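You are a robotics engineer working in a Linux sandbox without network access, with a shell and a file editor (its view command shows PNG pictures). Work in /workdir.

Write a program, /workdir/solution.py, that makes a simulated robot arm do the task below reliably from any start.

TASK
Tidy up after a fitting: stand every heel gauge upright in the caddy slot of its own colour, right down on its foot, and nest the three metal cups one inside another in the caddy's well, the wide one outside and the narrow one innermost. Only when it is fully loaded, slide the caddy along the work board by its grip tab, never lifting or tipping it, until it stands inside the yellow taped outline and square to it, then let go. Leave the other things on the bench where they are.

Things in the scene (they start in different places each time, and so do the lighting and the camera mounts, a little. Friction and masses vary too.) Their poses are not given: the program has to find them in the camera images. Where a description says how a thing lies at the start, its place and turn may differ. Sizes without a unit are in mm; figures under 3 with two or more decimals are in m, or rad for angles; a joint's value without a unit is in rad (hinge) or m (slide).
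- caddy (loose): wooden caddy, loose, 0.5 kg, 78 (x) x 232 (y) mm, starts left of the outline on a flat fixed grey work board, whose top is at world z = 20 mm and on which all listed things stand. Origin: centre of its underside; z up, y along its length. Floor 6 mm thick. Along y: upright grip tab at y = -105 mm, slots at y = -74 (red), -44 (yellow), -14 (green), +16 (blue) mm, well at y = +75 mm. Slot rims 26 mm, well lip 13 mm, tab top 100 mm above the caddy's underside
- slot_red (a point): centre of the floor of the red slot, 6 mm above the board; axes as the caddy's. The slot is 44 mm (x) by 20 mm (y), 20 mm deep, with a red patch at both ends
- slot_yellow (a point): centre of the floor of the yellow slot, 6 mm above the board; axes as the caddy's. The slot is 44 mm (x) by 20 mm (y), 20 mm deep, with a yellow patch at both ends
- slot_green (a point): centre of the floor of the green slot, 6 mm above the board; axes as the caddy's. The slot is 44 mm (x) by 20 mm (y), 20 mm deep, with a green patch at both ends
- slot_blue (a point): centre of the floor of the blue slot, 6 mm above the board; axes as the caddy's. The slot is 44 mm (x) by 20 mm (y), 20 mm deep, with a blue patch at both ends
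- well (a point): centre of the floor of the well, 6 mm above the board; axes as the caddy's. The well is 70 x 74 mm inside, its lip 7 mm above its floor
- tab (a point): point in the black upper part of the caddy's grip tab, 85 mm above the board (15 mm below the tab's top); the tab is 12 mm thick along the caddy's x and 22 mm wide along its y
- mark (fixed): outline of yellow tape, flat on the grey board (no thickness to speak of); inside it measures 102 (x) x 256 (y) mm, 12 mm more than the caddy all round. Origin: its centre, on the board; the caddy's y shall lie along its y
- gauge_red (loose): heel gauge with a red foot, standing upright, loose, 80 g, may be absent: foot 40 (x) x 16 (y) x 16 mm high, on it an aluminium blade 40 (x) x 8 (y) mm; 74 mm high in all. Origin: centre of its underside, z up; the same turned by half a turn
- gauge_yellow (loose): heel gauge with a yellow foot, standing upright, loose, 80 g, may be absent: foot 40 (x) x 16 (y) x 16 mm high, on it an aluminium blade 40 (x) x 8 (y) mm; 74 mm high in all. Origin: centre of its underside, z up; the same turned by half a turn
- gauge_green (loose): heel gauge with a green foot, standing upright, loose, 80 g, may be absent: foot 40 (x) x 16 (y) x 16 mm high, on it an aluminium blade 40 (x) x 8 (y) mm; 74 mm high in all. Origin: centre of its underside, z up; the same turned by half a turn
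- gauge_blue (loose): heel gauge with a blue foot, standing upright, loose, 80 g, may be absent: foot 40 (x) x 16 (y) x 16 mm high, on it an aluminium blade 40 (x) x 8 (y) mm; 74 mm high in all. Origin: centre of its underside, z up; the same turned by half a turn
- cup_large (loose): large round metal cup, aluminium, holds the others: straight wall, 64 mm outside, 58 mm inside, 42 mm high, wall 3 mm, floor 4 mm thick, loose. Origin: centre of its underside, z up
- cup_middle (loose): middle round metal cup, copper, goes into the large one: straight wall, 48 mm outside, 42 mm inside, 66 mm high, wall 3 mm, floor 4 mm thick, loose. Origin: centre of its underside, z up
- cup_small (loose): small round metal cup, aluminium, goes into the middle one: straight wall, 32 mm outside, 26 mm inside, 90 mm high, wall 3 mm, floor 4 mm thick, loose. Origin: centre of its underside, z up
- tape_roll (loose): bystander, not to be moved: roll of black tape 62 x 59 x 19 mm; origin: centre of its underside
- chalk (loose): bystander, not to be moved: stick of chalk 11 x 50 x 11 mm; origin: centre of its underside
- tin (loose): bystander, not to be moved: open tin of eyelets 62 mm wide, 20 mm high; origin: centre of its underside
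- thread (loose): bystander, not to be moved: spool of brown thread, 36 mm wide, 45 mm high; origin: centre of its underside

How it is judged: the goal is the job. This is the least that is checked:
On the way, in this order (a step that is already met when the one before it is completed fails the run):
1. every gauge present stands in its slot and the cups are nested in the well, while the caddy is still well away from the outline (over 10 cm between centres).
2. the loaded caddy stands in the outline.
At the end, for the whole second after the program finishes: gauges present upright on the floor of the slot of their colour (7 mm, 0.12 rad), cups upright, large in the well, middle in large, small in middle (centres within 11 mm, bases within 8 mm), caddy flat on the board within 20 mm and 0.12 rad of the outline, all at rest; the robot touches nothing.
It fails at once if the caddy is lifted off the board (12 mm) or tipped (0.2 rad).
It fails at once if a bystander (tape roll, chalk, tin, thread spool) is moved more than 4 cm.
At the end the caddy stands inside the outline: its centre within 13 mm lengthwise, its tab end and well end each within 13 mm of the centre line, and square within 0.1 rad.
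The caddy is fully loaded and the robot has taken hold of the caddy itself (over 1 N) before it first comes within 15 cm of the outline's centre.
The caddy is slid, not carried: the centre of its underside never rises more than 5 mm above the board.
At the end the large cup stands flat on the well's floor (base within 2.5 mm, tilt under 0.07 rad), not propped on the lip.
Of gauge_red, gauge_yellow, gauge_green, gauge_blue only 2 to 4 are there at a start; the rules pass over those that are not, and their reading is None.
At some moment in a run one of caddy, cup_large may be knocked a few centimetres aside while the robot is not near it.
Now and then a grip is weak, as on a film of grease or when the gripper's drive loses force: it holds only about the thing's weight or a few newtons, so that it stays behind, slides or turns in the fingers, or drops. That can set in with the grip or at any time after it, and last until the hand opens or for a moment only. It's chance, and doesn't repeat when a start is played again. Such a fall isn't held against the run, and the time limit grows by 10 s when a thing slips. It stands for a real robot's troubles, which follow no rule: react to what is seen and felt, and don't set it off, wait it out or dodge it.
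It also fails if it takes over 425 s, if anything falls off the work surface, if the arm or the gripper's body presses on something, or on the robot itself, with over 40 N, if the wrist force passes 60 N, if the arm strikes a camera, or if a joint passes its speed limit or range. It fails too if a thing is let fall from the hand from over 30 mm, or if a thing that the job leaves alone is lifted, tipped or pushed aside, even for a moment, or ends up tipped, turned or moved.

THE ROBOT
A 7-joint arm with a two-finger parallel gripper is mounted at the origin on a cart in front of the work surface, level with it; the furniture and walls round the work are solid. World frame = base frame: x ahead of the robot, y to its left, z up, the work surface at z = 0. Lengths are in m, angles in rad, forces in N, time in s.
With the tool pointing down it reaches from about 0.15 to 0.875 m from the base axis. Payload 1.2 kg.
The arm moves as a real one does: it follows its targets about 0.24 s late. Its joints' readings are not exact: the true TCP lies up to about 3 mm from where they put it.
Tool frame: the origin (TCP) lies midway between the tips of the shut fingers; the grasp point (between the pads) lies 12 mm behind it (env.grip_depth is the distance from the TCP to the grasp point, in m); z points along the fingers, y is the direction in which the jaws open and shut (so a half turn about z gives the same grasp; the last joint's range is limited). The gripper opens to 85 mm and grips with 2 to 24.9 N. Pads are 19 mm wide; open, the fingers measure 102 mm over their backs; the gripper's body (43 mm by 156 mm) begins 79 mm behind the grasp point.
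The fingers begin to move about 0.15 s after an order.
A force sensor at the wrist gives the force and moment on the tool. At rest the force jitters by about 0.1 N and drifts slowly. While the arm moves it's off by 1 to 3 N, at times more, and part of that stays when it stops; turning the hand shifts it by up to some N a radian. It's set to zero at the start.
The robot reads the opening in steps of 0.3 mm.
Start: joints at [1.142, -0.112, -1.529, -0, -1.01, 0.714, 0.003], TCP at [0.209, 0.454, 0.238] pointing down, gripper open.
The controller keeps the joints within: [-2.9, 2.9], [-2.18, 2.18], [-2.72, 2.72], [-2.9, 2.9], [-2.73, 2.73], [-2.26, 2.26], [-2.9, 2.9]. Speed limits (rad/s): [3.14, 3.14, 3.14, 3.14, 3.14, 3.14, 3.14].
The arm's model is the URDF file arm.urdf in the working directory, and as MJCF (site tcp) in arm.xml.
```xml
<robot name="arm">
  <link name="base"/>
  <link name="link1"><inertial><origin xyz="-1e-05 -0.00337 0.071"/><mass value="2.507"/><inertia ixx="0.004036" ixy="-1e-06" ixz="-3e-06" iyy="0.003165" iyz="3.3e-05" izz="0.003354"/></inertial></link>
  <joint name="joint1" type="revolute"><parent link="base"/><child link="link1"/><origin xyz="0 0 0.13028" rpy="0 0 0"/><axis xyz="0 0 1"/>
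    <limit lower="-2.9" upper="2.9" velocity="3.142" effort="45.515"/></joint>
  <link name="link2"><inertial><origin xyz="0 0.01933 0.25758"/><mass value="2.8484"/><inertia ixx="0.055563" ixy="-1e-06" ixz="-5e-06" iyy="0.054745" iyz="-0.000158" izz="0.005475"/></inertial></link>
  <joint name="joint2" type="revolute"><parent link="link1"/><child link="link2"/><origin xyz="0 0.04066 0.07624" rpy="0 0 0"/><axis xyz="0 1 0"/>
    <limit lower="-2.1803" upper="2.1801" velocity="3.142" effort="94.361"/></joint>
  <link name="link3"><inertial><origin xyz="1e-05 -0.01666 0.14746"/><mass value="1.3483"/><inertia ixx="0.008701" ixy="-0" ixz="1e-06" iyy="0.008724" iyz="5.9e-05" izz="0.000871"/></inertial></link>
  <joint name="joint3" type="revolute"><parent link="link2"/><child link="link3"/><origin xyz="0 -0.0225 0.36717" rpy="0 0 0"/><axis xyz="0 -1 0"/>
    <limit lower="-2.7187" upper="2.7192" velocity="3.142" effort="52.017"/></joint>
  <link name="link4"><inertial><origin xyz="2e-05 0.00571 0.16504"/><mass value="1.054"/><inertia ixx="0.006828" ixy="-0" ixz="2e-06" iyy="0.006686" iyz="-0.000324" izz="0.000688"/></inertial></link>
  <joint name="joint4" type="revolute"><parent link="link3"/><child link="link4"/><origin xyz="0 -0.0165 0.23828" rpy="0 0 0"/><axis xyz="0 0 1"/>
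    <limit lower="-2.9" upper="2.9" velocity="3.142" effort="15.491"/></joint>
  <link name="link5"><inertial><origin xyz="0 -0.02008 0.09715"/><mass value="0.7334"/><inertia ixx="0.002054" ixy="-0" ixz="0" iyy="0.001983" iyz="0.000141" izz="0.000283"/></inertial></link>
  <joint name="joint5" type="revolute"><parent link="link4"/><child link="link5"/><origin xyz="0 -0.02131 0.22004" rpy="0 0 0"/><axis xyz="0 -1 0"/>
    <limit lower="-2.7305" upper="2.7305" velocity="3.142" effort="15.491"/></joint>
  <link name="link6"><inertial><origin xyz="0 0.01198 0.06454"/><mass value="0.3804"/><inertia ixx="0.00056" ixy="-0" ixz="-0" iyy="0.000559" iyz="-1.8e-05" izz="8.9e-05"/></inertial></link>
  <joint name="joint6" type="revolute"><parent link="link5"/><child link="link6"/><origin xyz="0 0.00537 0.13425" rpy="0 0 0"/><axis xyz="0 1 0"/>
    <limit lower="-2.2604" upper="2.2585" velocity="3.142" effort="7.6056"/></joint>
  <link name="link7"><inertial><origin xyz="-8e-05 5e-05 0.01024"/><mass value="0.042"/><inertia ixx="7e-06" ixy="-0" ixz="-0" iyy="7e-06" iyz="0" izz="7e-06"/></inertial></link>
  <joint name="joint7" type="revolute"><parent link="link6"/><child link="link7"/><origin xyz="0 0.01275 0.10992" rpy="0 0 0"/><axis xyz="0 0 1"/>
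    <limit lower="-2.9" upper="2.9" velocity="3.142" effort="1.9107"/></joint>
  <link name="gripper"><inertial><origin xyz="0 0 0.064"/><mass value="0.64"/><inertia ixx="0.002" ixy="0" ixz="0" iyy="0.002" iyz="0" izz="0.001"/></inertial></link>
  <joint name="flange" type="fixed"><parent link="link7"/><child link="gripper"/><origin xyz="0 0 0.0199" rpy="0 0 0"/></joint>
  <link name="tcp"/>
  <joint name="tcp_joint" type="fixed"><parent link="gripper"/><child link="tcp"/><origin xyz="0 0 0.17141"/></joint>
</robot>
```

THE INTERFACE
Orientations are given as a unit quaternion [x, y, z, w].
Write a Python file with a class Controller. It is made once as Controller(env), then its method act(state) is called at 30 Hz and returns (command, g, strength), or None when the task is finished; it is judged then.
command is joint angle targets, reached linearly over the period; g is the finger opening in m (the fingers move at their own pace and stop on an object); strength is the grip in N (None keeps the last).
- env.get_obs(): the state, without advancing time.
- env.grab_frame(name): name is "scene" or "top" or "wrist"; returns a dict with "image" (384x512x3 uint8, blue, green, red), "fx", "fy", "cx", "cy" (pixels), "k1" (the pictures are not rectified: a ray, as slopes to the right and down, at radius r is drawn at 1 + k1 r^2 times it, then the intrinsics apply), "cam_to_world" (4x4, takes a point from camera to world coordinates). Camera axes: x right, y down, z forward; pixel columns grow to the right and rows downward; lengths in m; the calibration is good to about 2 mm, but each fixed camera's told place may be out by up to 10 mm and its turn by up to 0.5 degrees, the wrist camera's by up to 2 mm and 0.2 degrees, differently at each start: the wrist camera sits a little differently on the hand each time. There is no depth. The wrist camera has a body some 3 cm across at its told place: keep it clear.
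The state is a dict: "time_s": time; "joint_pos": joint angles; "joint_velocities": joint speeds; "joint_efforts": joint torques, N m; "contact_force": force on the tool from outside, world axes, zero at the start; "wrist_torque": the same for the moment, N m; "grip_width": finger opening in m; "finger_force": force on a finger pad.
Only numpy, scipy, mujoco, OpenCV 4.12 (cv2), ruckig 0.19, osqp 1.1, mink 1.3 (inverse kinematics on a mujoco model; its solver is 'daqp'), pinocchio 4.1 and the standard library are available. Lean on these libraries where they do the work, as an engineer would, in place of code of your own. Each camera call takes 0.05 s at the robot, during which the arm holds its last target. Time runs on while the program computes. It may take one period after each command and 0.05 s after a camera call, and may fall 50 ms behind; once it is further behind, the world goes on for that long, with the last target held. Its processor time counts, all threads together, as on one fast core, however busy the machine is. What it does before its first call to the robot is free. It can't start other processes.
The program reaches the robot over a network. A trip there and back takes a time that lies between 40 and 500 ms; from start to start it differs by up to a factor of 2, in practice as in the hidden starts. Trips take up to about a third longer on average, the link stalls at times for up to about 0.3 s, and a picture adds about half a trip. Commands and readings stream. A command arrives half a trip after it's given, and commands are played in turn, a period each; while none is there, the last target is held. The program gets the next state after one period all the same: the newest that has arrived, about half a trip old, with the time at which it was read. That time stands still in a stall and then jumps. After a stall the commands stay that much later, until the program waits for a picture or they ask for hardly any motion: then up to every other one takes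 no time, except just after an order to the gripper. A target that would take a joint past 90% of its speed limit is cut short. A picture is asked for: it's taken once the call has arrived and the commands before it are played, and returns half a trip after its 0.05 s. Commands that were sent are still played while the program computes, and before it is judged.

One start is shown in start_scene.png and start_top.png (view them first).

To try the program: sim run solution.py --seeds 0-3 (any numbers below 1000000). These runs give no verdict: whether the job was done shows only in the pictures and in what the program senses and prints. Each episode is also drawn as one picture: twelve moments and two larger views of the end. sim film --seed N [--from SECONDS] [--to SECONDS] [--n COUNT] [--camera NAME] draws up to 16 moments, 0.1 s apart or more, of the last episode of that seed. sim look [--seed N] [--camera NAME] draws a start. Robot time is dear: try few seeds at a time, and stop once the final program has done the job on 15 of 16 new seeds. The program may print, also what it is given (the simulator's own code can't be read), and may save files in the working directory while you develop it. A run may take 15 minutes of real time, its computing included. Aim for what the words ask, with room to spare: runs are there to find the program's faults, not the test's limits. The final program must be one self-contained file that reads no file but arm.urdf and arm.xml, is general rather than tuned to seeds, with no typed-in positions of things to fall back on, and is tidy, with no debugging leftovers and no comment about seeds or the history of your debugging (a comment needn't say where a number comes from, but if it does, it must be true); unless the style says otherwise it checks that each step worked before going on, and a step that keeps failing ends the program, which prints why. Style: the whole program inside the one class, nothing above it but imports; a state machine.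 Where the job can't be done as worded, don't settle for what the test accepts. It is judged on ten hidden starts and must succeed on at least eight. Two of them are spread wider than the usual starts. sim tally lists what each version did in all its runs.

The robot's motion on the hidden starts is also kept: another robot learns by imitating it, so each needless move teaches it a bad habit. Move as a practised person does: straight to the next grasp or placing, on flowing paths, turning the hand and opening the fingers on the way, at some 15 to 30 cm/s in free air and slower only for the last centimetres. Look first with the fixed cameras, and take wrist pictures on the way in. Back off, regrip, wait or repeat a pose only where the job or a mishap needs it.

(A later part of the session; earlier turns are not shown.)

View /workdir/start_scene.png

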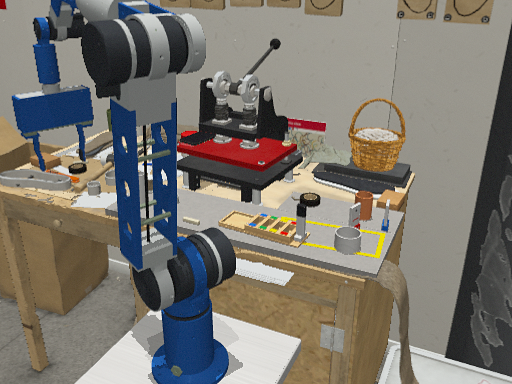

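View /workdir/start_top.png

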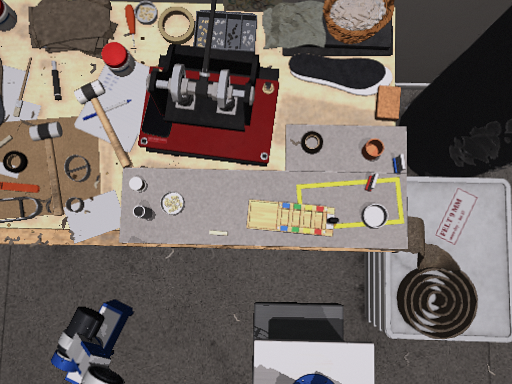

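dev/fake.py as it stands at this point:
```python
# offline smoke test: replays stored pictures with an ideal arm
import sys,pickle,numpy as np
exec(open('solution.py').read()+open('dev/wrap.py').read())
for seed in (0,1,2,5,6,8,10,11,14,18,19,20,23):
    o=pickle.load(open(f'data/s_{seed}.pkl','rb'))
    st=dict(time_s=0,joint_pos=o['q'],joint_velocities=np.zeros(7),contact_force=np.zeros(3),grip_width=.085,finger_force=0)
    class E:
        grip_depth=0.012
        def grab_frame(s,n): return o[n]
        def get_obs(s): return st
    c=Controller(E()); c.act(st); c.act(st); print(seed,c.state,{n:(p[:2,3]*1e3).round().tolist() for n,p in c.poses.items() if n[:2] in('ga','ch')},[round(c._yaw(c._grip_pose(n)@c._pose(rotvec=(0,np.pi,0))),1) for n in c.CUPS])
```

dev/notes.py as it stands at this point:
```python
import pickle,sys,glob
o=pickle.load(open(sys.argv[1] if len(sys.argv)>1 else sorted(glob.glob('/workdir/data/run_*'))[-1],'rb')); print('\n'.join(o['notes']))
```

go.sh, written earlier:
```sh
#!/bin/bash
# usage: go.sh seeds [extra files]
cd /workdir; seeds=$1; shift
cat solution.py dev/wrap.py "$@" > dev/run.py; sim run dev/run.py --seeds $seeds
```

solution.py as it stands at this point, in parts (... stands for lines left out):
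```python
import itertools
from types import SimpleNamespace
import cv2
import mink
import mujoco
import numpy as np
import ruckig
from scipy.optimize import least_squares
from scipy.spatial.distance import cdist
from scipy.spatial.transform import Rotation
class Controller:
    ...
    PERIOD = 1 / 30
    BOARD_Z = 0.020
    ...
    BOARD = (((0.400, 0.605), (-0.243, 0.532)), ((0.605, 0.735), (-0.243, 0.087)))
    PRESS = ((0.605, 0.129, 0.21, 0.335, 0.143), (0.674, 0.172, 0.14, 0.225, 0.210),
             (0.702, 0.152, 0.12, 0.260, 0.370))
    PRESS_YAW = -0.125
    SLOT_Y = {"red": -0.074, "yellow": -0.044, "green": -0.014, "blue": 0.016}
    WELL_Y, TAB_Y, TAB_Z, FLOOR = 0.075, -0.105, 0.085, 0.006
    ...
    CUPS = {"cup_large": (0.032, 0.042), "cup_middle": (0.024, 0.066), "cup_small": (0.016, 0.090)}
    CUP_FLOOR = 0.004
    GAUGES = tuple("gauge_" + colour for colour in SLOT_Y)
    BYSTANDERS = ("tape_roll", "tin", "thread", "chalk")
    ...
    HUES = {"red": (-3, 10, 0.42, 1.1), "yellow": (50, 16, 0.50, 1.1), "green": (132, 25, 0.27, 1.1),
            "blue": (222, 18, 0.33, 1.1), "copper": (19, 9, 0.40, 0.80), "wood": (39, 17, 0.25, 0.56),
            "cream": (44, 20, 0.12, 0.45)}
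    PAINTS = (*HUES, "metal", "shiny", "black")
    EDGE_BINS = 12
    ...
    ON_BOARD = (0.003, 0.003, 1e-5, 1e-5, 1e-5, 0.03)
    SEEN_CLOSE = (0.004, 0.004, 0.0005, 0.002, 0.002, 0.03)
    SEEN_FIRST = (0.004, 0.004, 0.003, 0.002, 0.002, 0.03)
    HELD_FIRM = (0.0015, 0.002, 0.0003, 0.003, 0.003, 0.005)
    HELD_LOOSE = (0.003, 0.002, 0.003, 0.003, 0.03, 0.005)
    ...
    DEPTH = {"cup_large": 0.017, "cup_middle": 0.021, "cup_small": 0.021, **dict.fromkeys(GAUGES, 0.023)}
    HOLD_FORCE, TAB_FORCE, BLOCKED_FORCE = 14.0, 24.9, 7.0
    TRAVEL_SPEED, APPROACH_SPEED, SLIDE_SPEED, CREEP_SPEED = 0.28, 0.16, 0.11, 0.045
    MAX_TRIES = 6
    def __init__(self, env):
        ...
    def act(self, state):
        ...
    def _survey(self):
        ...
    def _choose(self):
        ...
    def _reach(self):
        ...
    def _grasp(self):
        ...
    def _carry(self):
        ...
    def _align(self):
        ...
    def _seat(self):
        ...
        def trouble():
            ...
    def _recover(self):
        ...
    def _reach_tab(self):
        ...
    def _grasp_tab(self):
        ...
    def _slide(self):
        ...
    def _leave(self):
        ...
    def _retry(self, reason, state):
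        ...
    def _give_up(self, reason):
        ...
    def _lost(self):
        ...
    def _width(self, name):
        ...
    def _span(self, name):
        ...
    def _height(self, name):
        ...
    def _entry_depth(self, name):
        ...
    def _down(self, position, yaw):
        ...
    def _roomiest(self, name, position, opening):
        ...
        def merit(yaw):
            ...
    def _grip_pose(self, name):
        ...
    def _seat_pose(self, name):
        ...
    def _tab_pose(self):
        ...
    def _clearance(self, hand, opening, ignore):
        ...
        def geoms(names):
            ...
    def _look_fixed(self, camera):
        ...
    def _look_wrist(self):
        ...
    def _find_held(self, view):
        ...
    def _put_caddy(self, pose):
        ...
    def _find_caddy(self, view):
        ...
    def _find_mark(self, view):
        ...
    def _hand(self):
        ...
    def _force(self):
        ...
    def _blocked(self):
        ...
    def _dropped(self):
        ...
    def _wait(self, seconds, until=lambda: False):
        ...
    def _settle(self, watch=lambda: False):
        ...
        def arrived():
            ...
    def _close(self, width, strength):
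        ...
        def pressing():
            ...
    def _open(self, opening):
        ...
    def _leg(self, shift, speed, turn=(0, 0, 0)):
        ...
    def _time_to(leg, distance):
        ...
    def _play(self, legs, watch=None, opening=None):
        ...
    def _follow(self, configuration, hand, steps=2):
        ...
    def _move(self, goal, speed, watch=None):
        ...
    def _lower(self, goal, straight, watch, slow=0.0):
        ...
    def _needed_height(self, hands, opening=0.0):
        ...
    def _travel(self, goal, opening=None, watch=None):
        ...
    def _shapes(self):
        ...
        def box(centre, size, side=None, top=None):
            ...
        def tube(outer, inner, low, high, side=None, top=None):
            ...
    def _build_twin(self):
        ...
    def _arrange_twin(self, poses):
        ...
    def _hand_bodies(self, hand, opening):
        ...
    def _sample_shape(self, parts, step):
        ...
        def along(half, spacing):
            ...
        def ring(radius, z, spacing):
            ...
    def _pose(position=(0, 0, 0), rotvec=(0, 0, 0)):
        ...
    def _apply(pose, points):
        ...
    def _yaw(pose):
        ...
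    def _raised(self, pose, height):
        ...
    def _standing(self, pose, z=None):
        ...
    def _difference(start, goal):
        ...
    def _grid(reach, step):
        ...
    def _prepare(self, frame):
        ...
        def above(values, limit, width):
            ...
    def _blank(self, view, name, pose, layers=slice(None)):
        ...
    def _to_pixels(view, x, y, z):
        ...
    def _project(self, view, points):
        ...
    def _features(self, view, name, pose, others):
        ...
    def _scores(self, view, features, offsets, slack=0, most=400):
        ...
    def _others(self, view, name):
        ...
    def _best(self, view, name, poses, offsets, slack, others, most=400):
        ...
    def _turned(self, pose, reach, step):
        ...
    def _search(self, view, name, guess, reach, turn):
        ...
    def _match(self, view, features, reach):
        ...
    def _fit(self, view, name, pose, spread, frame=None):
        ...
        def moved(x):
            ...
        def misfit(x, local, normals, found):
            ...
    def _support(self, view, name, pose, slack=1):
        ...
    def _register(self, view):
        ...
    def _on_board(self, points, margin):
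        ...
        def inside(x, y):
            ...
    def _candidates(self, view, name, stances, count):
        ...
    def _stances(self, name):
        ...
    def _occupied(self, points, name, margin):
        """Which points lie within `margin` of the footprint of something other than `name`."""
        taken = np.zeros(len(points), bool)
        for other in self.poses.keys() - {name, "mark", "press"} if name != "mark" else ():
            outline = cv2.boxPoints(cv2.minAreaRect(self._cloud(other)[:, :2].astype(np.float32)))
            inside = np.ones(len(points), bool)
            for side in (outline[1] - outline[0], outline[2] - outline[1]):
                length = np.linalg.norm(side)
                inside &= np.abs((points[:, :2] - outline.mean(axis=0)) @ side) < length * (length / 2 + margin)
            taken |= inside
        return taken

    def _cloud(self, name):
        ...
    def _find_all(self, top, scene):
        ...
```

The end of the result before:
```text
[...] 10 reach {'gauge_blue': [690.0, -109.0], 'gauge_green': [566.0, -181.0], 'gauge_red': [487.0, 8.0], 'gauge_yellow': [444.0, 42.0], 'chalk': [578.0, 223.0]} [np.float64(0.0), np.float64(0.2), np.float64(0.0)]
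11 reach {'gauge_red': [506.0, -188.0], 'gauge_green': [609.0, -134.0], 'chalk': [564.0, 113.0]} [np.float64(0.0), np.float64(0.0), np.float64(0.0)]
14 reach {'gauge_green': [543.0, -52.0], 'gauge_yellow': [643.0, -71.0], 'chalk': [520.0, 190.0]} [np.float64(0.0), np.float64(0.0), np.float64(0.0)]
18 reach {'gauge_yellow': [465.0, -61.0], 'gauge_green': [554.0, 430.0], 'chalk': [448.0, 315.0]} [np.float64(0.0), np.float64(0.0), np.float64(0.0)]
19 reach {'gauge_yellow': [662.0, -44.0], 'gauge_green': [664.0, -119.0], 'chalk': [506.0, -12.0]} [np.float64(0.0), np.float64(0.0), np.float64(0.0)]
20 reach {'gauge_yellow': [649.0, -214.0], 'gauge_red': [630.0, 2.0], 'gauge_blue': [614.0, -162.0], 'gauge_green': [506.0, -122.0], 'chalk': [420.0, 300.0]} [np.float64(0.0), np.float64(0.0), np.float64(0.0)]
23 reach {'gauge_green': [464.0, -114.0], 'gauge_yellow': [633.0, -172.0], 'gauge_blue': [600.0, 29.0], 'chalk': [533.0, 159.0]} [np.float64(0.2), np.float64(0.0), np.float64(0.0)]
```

```bash
cd /workdir; grep -n "_occupied" solution.py; grep -n -A12 "def _candidates" solution.py
```

```text
918:        places = places[self._on_board(places, 0.010) & ~self._occupied(places, name, 0.004)]
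942:    def _occupied(self, points, name, margin):
973:            if score > 0.43 and name not in self.poses and not self._occupied(pose[None, :3, 3], name, 0.01)[0]:
912:    def _candidates(self, view, name, stances, count):
913-        """The best few places on the board for a thing in one of the stances (poses at x = y = 0),
914-        each refined, as (pose, score)."""
915-        step = 0.007 if name in ("caddy", "mark") else 0.004
916-        low, high = np.min(self.BOARD, axis=(0, 2)), np.max(self.BOARD, axis=(0, 2))
917-        places = np.r_[(low + high) / 2, 0] + self._grid((*(high - low) / 2, 0), step)
918-        places = places[self._on_board(places, 0.010) & ~self._occupied(places, name, 0.004)]
919-        places = places[np.argsort(places[:, 1])]
920-        scores = []
921-        for strip in np.array_split(places, 5):
922-            centre = strip.mean(axis=0)
923-            scores.append([self._scores(view, self._features(view, name, self._pose(centre) @ stance, {}),
924-                                        strip - centre, 1, 36) for stance in stances])
```

```bash
cd /workdir; python - <<'E'
import re
s=open('solution.py').read()
s=s.replace("self._cloud(other)[:, :2].astype(np.float32)))","1e3 * self._cloud(other)[:, :2].astype(np.float32))) / 1e3")
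open('solution.py','w').write(s)
E
wc solution.py; python dev/fake.py | sed 's/.*chalk//'; python -c "
import cv2,numpy as np
p=np.random.rand(500,2).astype(np.float32)*[0.078,0.232]+.5
print(cv2.minAreaRect(p.astype(np.float32)),cv2.minAreaRect(1e3*p.astype(np.float32)))"
```

```text
  977  5897 53089 solution.py
': [417.0, 301.0]} [np.float64(0.0), np.float64(0.0), np.float64(0.0)]
': [420.0, 307.0]} [np.float64(0.0), np.float64(0.0), np.float64(0.0)]
': [570.0, 173.0]} [np.float64(0.0), np.float64(0.0), np.float64(0.0)]
': [564.0, 167.0]} [np.float64(0.0), np.float64(0.0), np.float64(0.0)]
': [525.0, 199.0]} [np.float64(0.0), np.float64(-0.4), np.float64(0.0)]
': [554.0, 93.0]} [np.float64(0.0), np.float64(0.0), np.float64(0.0)]
': [432.0, 301.0]} [np.float64(0.0), np.float64(0.4), np.float64(0.4)]
': [564.0, 113.0]} [np.float64(0.0), np.float64(0.0), np.float64(0.0)]
': [520.0, 190.0]} [np.float64(0.0), np.float64(0.0), np.float64(0.0)]
': [448.0, 315.0]} [np.float64(0.0), np.float64(0.0), np.float64(0.0)]
': [506.0, -12.0]} [np.float64(0.0), np.float64(0.0), np.float64(0.0)]
': [420.0, 300.0]} [np.float64(0.0), np.float64(0.0), np.float64(0.0)]
': [533.0, 159.0]} [np.float64(0.2), np.float64(0.0), np.float64(0.0)]
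((0.5389660000801086, 0.6159899234771729), (0.07747665792703629, 0.23161840438842773), 0.05833497643470764) ((538.9660034179688, 615.9899291992188), (77.47664642333984, 231.61839294433594), 0.05834582820534706)
```

```bash
cd /workdir; python - <<'E'
s=open('solution.py').read()
s=s.replace("1e3 * self._cloud(other)[:, :2].astype(np.float32))) / 1e3","self._cloud(other)[:, :2].astype(np.float32)))")
s=s.replace("~self._occupied(places, name, 0.004)]","~self._occupied(places, name, 0.015)]")
s=s.replace("places = places[self._on_board(places, 0.010)","places = places[self._on_board(places, 0.012)")
open('solution.py','w').write(s)
E
python dev/fake.py | sed 's/np.float64//g;s/gauge_//g'; dev/go.sh 0 dev/low.py; python dev/notes.py
```

```text
0 reach {'green': [482.0, -44.0], 'red': [566.0, -149.0], 'yellow': [450.0, -98.0], 'blue': [595.0, -60.0], 'chalk': [417.0, 301.0]} [(0.0), (0.0), (0.0)]
1 reach {'blue': [502.0, 365.0], 'green': [436.0, -78.0], 'red': [558.0, -89.0], 'yellow': [546.0, -192.0], 'chalk': [420.0, 307.0]} [(0.0), (0.0), (0.0)]
2 reach {'green': [478.0, -213.0], 'yellow': [663.0, -71.0], 'chalk': [432.0, 275.0]} [(0.0), (0.0), (0.0)]
5 reach {'blue': [624.0, -36.0], 'red': [472.0, 371.0], 'yellow': [452.0, -208.0], 'green': [532.0, -202.0]} [(0.0), (0.0), (0.0)]
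6 reach {'blue': [525.0, -153.0], 'yellow': [611.0, -166.0], 'green': [647.0, -67.0], 'red': [435.0, -130.0], 'chalk': [437.0, 280.0]} [(0.0), (-0.4), (0.0)]
8 reach {'green': [600.0, -181.0], 'red': [568.0, -32.0], 'yellow': [471.0, -182.0]} [(0.0), (0.0), (0.0)]
10 reach {'blue': [690.0, -109.0], 'green': [566.0, -181.0], 'yellow': [444.0, 41.0], 'red': [487.0, 8.0], 'chalk': [432.0, 301.0]} [(0.0), (0.2), (0.0)]
11 reach {'red': [506.0, -188.0], 'green': [609.0, -134.0], 'chalk': [537.0, 412.0]} [(0.0), (0.0), (0.0)]
14 reach {'green': [543.0, -52.0], 'yellow': [643.0, -71.0], 'chalk': [456.0, 280.0]} [(0.0), (0.0), (0.0)]
18 reach {'yellow': [465.0, -61.0], 'green': [554.0, 430.0], 'chalk': [448.0, 315.0]} [(0.0), (0.0), (0.0)]
19 reach {'yellow': [662.0, -44.0], 'green': [664.0, -119.0], 'chalk': [430.0, 270.0]} [(0.0), (0.0), (0.0)]
20 reach {'yellow': [649.0, -214.0], 'red': [630.0, 2.0], 'blue': [614.0, -162.0], 'green': [506.0, -122.0], 'chalk': [420.0, 300.0]} [(0.0), (0.0), (0.0)]
23 reach {'green': [464.0, -114.0], 'yellow': [633.0, -172.0], 'blue': [600.0, 29.0], 'chalk': [421.0, 282.0]} [(0.2), (0.0), (0.0)]
seed 0: ran (102.35 s, 4.67 s of it while the program computed)
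  peaks (forces smoothed over 0.04 s; joint_speed as a share of its limit): {'wrist_N': 10.16, 'joint_speed': 0.53}
  printed:
    49.8 s: gauge_yellow or the caddy has shifted
    64.4 s: gauge_green caught on the rim
    64.8 s: gauge_green or the caddy has shifted
    70.8 s: gauge_green caught on the rim
    84.1 s: gauge_blue caught on the rim
    84.5 s: gauge_blue or the caddy has shifted
    96.9 s: the caddy is 8 mm off
    data/run_17992270320.pkl
seed 0 drawn, picture: /workdir/pics/film_15_0.png
1 run
  0.00 survey None cpu 1.13
  2.25 reach cup_large cpu 0.01
  4.33    sup cup_large 1 0.85 164 [497.5 297.2  18.4] yaw 0.000
  4.33 grasp cup_large cpu 0.06
  5.83 carry cup_large cpu 0.00
  7.48    sup cup_large 0 0.73 149 [549.1 196.7  76.4] yaw -0.074
  7.48    sup cup_large 0 0.73 149 [549.1 196.7  76.4] yaw -0.074
  7.48    held [ 0.  0. 25.] -> [ 0.8  0.2 24.6] pitch 0.000
  7.48    sup caddy 1 0.94 373 [545.6 113.1  20.1] yaw -0.076
  7.48 seat cup_large cpu 0.12
  9.08    sup cup_large 0 0.72 149 [551.2 187.7  46.1] yaw -0.076
  9.08    sup cup_large 0 0.71 149 [551.3 187.7  46.1] yaw -0.076
  9.08    held [ 0.8  0.2 24.6] -> [ 0.8  0.3 24.6] pitch 0.000
  9.08    sup caddy 1 0.92 268 [545.7 113.3  20.4] yaw -0.077
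  9.08 LOW cup_large from 48 [0.3 0.2 0.3]
  9.08 seat cup_large cpu 0.11
 11.12 reach cup_middle cpu 0.01
 13.62    sup cup_middle 1 0.94 117 [ 676.  -109.2   17.9] yaw 0.001
 13.62 grasp cup_middle cpu 0.05
 15.13 carry cup_middle cpu 0.01
 17.94    sup cup_middle 0 0.67 129 [551.7 187.9 111.5] yaw -0.078
 17.94    sup cup_middle 0 0.66 128 [551.7 187.9 111.4] yaw -0.078
 17.94    held [ 0.  0. 45.] -> [-0.3  0.4 44.9] pitch 0.000
 17.94    sup caddy 1 0.94 467 [545.6 113.1  20. ] yaw -0.076
 17.94 seat cup_middle cpu 0.12
 19.33    sup cup_middle 0 0.69 128 [551.4 187.8  80.7] yaw -0.076
 19.33    sup cup_middle 0 0.69 128 [551.4 187.9  80.6] yaw -0.076
 19.33    held [-0.3  0.4 44.9] -> [-0.3  0.4 44.8] pitch 0.000
 19.33    sup caddy 1 0.94 427 [545.7 113.3  20.4] yaw -0.076
 19.33 LOW cup_middle from 67 [0.  0.2 0.4]
 19.33 seat cup_middle cpu 0.14
 22.07 reach cup_small cpu 0.01
 24.99    sup cup_small 1 0.84 101 [ 673.3 -201.9   17.1] yaw 0.000
 24.99 grasp cup_small cpu 0.08
 26.53 carry cup_small cpu 0.01
 29.63    sup cup_small 0 0.63 100 [552.5 188.4 140.4] yaw -0.074
 29.63    sup cup_small 0 0.62 100 [552.4 188.4 139.8] yaw -0.074
 29.63    held [ 0.  0. 69.] -> [-0.5  0.9 68.8] pitch 0.000
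 29.63    sup caddy 1 0.93 494 [545.5 112.9  19.5] yaw -0.073
 29.63 seat cup_small cpu 0.12
 31.08    sup cup_small 0 0.62 100 [551. 188. 111.] yaw -0.072
 31.08    sup cup_small 0 0.62 100 [551.  188.  110.5] yaw -0.072
 31.08    held [-0.5  0.9 68.8] -> [-0.6  0.9 68.4] pitch 0.000
 31.08    sup caddy 1 0.93 492 [545.7 113.1  20. ] yaw -0.076
 31.08 LOW cup_small from 91 [0.4 0.1 0. ]
 31.08 seat cup_small cpu 0.12
 34.04 reach gauge_red cpu 0.00
 36.60    sup gauge_red 1 0.83 92 [ 564.7 -151.5   20.2] yaw -0.363
 36.60 grasp gauge_red cpu 0.05
 38.16 carry gauge_red cpu 0.00
 40.07    sup gauge_red 0 0.56 89 [543.1  31.6 152.9] yaw -0.085
 40.07    sup gauge_red 0 0.60 90 [543.1  31.6 152.4] yaw -0.085
 40.07    held [ 0.  0. 51.] -> [ 0.3  0.1 51. ] pitch 0.000
 40.07    sup caddy 1 0.96 410 [546.2 113.6  19.8] yaw -0.072
 40.07 seat gauge_red cpu 0.12
 41.84    sup gauge_red 0 0.61 89 [541.2  39.7  59.8] yaw -0.074
 41.84    sup gauge_red 0 0.61 90 [541.2  39.8  58.9] yaw -0.074
 41.84    held [ 0.3  0.1 51. ] -> [ 0.4  0.1 50.9] pitch 0.000
 41.84    sup caddy 1 0.93 382 [545.9 113.7  19.9] yaw -0.076
 41.84 LOW gauge_red from 122 [-0.5  0.1  0. ]
 41.84 seat gauge_red cpu 0.13
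 43.88 reach gauge_yellow cpu 0.00
 45.98    sup gauge_yellow 1 0.84 104 [ 448.  -100.3   20.1] yaw -0.179
 45.98 grasp gauge_yellow cpu 0.07
 47.51 carry gauge_yellow cpu 0.00
 49.81    sup gauge_yellow 0 0.55 89 [544.1  68.9 138.5] yaw -0.078
 49.81    sup gauge_yellow 0 0.53 90 [544.1  69.1 137.5] yaw -0.078
 49.81    held [ 0.  0. 51.] -> [ 0.2  0.  51. ] pitch 0.000
 49.81    sup caddy 1 0.15 406 [535.5 120.9  20. ] yaw -0.082
 49.81    sup caddy 1 0.93 373 [515.3 118.3  19.3] yaw -0.181
 49.81 carry gauge_yellow cpu 0.22
 51.12    sup gauge_yellow 0 0.55 90 [510.8  76.5 127.7] yaw -0.165
 51.12    sup gauge_yellow 0 0.54 90 [510.7  76.5 127.3] yaw -0.164
 51.12    held [ 0.2  0.  51. ] -> [ 0.3  0.  51. ] pitch 0.000
 51.12    sup caddy 1 0.93 406 [515.6 118.   19.8] yaw -0.178
 51.12 seat gauge_yellow cpu 0.11
 52.73    sup gauge_yellow 0 0.61 89 [508.5  74.4  60.7] yaw -0.183
 52.73    sup gauge_yellow 0 0.58 90 [508.2  74.7  58.8] yaw -0.182
 52.73    held [ 0.3  0.  51. ] -> [ 0.2  0.1 50.9] pitch 0.000
 52.73    sup caddy 1 0.90 390 [515.2 118.3  19.5] yaw -0.180
 52.73 LOW gauge_yellow from 101 [-0.5  0.3 -0.3]
 52.73 seat gauge_yellow cpu 0.11
 54.59 reach gauge_green cpu 0.00
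 56.74    sup gauge_green 1 0.81 125 [479.1 -47.3  19.8] yaw 0.105
 56.74 grasp gauge_green cpu 0.06
 58.27 carry gauge_green cpu 0.00
 60.58    sup gauge_green 0 0.62 90 [514.  103.3 142.6] yaw -0.171
 60.58    sup gauge_green 0 0.57 90 [513.  104.  137.1] yaw -0.171
 60.58    held [ 0.  0. 51.] -> [-1.2 -0.3 45.5] pitch -0.024
 60.58    sup caddy 1 0.93 395 [515.7 117.9  20.3] yaw -0.179
 60.58 seat gauge_green cpu 0.12
 62.27    sup gauge_green 0 0.58 89 [512.9 104.1  56. ] yaw -0.180
 62.27    sup gauge_green 0 0.61 89 [513.6 103.7  59.4] yaw -0.180
 62.27    held [-1.2 -0.3 45.5] -> [-1.2 -0.3 45.5] pitch 0.000
 62.27    sup caddy 1 0.90 376 [515.3 118.   19.7] yaw -0.180
 62.27 LOW gauge_green from 106 [ 0.7 -0.4 -0.6]
 62.27 seat gauge_green cpu 0.12
 64.76    sup gauge_green 0 0.33 32 [489.3 104.9  68.9] yaw -0.180
 64.76    sup gauge_green 0 0.25 90 [514.3 101.7  65.1] yaw -0.214
 64.76    held [-1.2 -0.3 45.5] -> [21.9 -4.  41.7] pitch -0.391
 64.76    sup caddy 1 0.85 369 [503.4 120.5  19.8] yaw -0.191
 64.76 carry gauge_green cpu 0.13
 66.71    sup gauge_green 0 0.51 23 [493.8 112.5 127.7] yaw -0.182
 66.71    sup gauge_green 0 0.53 25 [496.7 111.5 130.4] yaw -0.184
 66.71    held [21.9 -4.  41.7] -> [22.4 -0.7 41.8] pitch -0.392
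 66.71    sup caddy 1 0.92 270 [502.  120.7  19.1] yaw -0.181
 66.71 seat gauge_green cpu 0.13
 68.36    sup gauge_green 0 0.35 22 [496.4 108.   59.9] yaw -0.179
 68.36    sup gauge_green 0 0.45 25 [499.8 107.5  58.2] yaw -0.181
 68.36    held [22.4 -0.7 41.8] -> [22.3 -0.6 41.9] pitch -0.392
 68.36    sup caddy 1 0.94 266 [501.8 120.9  19. ] yaw -0.181
 68.36 LOW gauge_green from 102 [-0.3  0.2  0. ]
 68.36 seat gauge_green cpu 0.10
 71.18    sup gauge_green 0 0.45 25 [498.3 108.5  61.3] yaw -0.182
 71.18    sup gauge_green 0 0.43 27 [498.4 108.   64.1] yaw -0.181
 71.18    held [22.3 -0.6 41.9] -> [22.8 -0.5 41.9] pitch -0.392
 71.18    sup caddy 1 0.93 249 [496.5 121.4  19.2] yaw -0.187
 71.18 seat gauge_green cpu 0.11
 72.61    sup gauge_green 0 0.50 24 [493.4 109.9  56.1] yaw -0.184
 72.61    sup gauge_green 0 0.44 25 [494.  109.3  58.7] yaw -0.184
 72.61    held [22.8 -0.5 41.9] -> [24.3  0.  44.1] pitch -0.401
 72.61    sup caddy 1 0.93 264 [496.4 121.5  19.1] yaw -0.187
 72.61 LOW gauge_green from 40 [-0.1 -0.4  2.5]
 72.61 seat gauge_green cpu 0.11
 74.56 reach gauge_blue cpu 0.00
 76.66    sup gauge_blue 1 0.93 112 [592.7 -62.9  19.3] yaw 0.432
 76.66 grasp gauge_blue cpu 0.06
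 78.17 carry gauge_blue cpu 0.00
 80.38    sup gauge_blue 0 0.60 90 [508.6 125.5 136. ] yaw -0.145
 80.38    sup gauge_blue 0 0.56 90 [507.3 126.2 130.3] yaw -0.145
 80.38    held [ 0.  0. 51.] -> [-1.5 -0.3 45.3] pitch -0.022
 80.38    sup caddy 1 0.93 381 [496.7 120.7  19.1] yaw -0.189
 80.38 seat gauge_blue cpu 0.10
 82.03    sup gauge_blue 0 0.57 89 [499.5 136.2  55.2] yaw -0.191
 82.03    sup gauge_blue 0 0.61 90 [500.2 135.8  58.1] yaw -0.190
 82.03    held [-1.5 -0.3 45.3] -> [-1.5 -0.3 45.3] pitch 0.000
 82.03    sup caddy 1 0.91 354 [496.9 120.8  20.1] yaw -0.192
 82.03 LOW gauge_blue from 107 [ 1.2 -0.4  1.1]
 82.03 seat gauge_blue cpu 0.11
 84.47    sup gauge_blue 0 0.53 24 [474.2 141.2  67.6] yaw -0.190
 84.47    sup gauge_blue 0 0.21 87 [498.3 136.1  65.5] yaw -0.193
 84.47    held [-1.5 -0.3 45.3] -> [24.9  0.  43.2] pitch -0.421
 84.47    sup caddy 1 0.91 369 [486.2 123.7  19.7] yaw -0.150
 84.47 carry gauge_blue cpu 0.11
 86.29    sup gauge_blue 0 0.48 24 [483.7 141.8 132. ] yaw -0.157
 86.29    sup gauge_blue 0 0.38 24 [483.5 141.9 131. ] yaw -0.157
 86.29    held [24.9  0.  43.2] -> [24.7 -0.2 42.4] pitch -0.419
 86.29    sup caddy 1 0.94 296 [486.  124.   18.8] yaw -0.145
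 86.29 seat gauge_blue cpu 0.10
 87.89    sup gauge_blue 0 0.48 34 [492.1 139.4  57.8] yaw -0.146
 87.89    sup gauge_blue 0 0.51 24 [488.7 139.8  57.9] yaw -0.146
 87.89    held [24.7 -0.2 42.4] -> [24.8 -0.1 42.4] pitch -0.419
 87.89    sup caddy 1 0.95 264 [485.9 124.   19.1] yaw -0.145
 87.89 LOW gauge_blue from 103 [-0.2  0.1  0.3]
 87.89 seat gauge_blue cpu 0.09
 89.75 reach_tab caddy cpu 0.00
 92.41    sup caddy 1 0.83 215 [488.2 125.   18.8] yaw -0.149
 92.41 grasp_tab caddy cpu 0.07
 94.02 slide caddy cpu 0.00
 96.92    sup caddy 1 0.85 174 [519.8 -75.1  18.6] yaw 0.043
 96.92 slide caddy cpu 0.08
 97.94    sup caddy 1 0.88 174 [517.6 -83.8  19.6] yaw 0.066
 97.94 leave caddy cpu 0.08
 99.73 done caddy cpu 0.01
```

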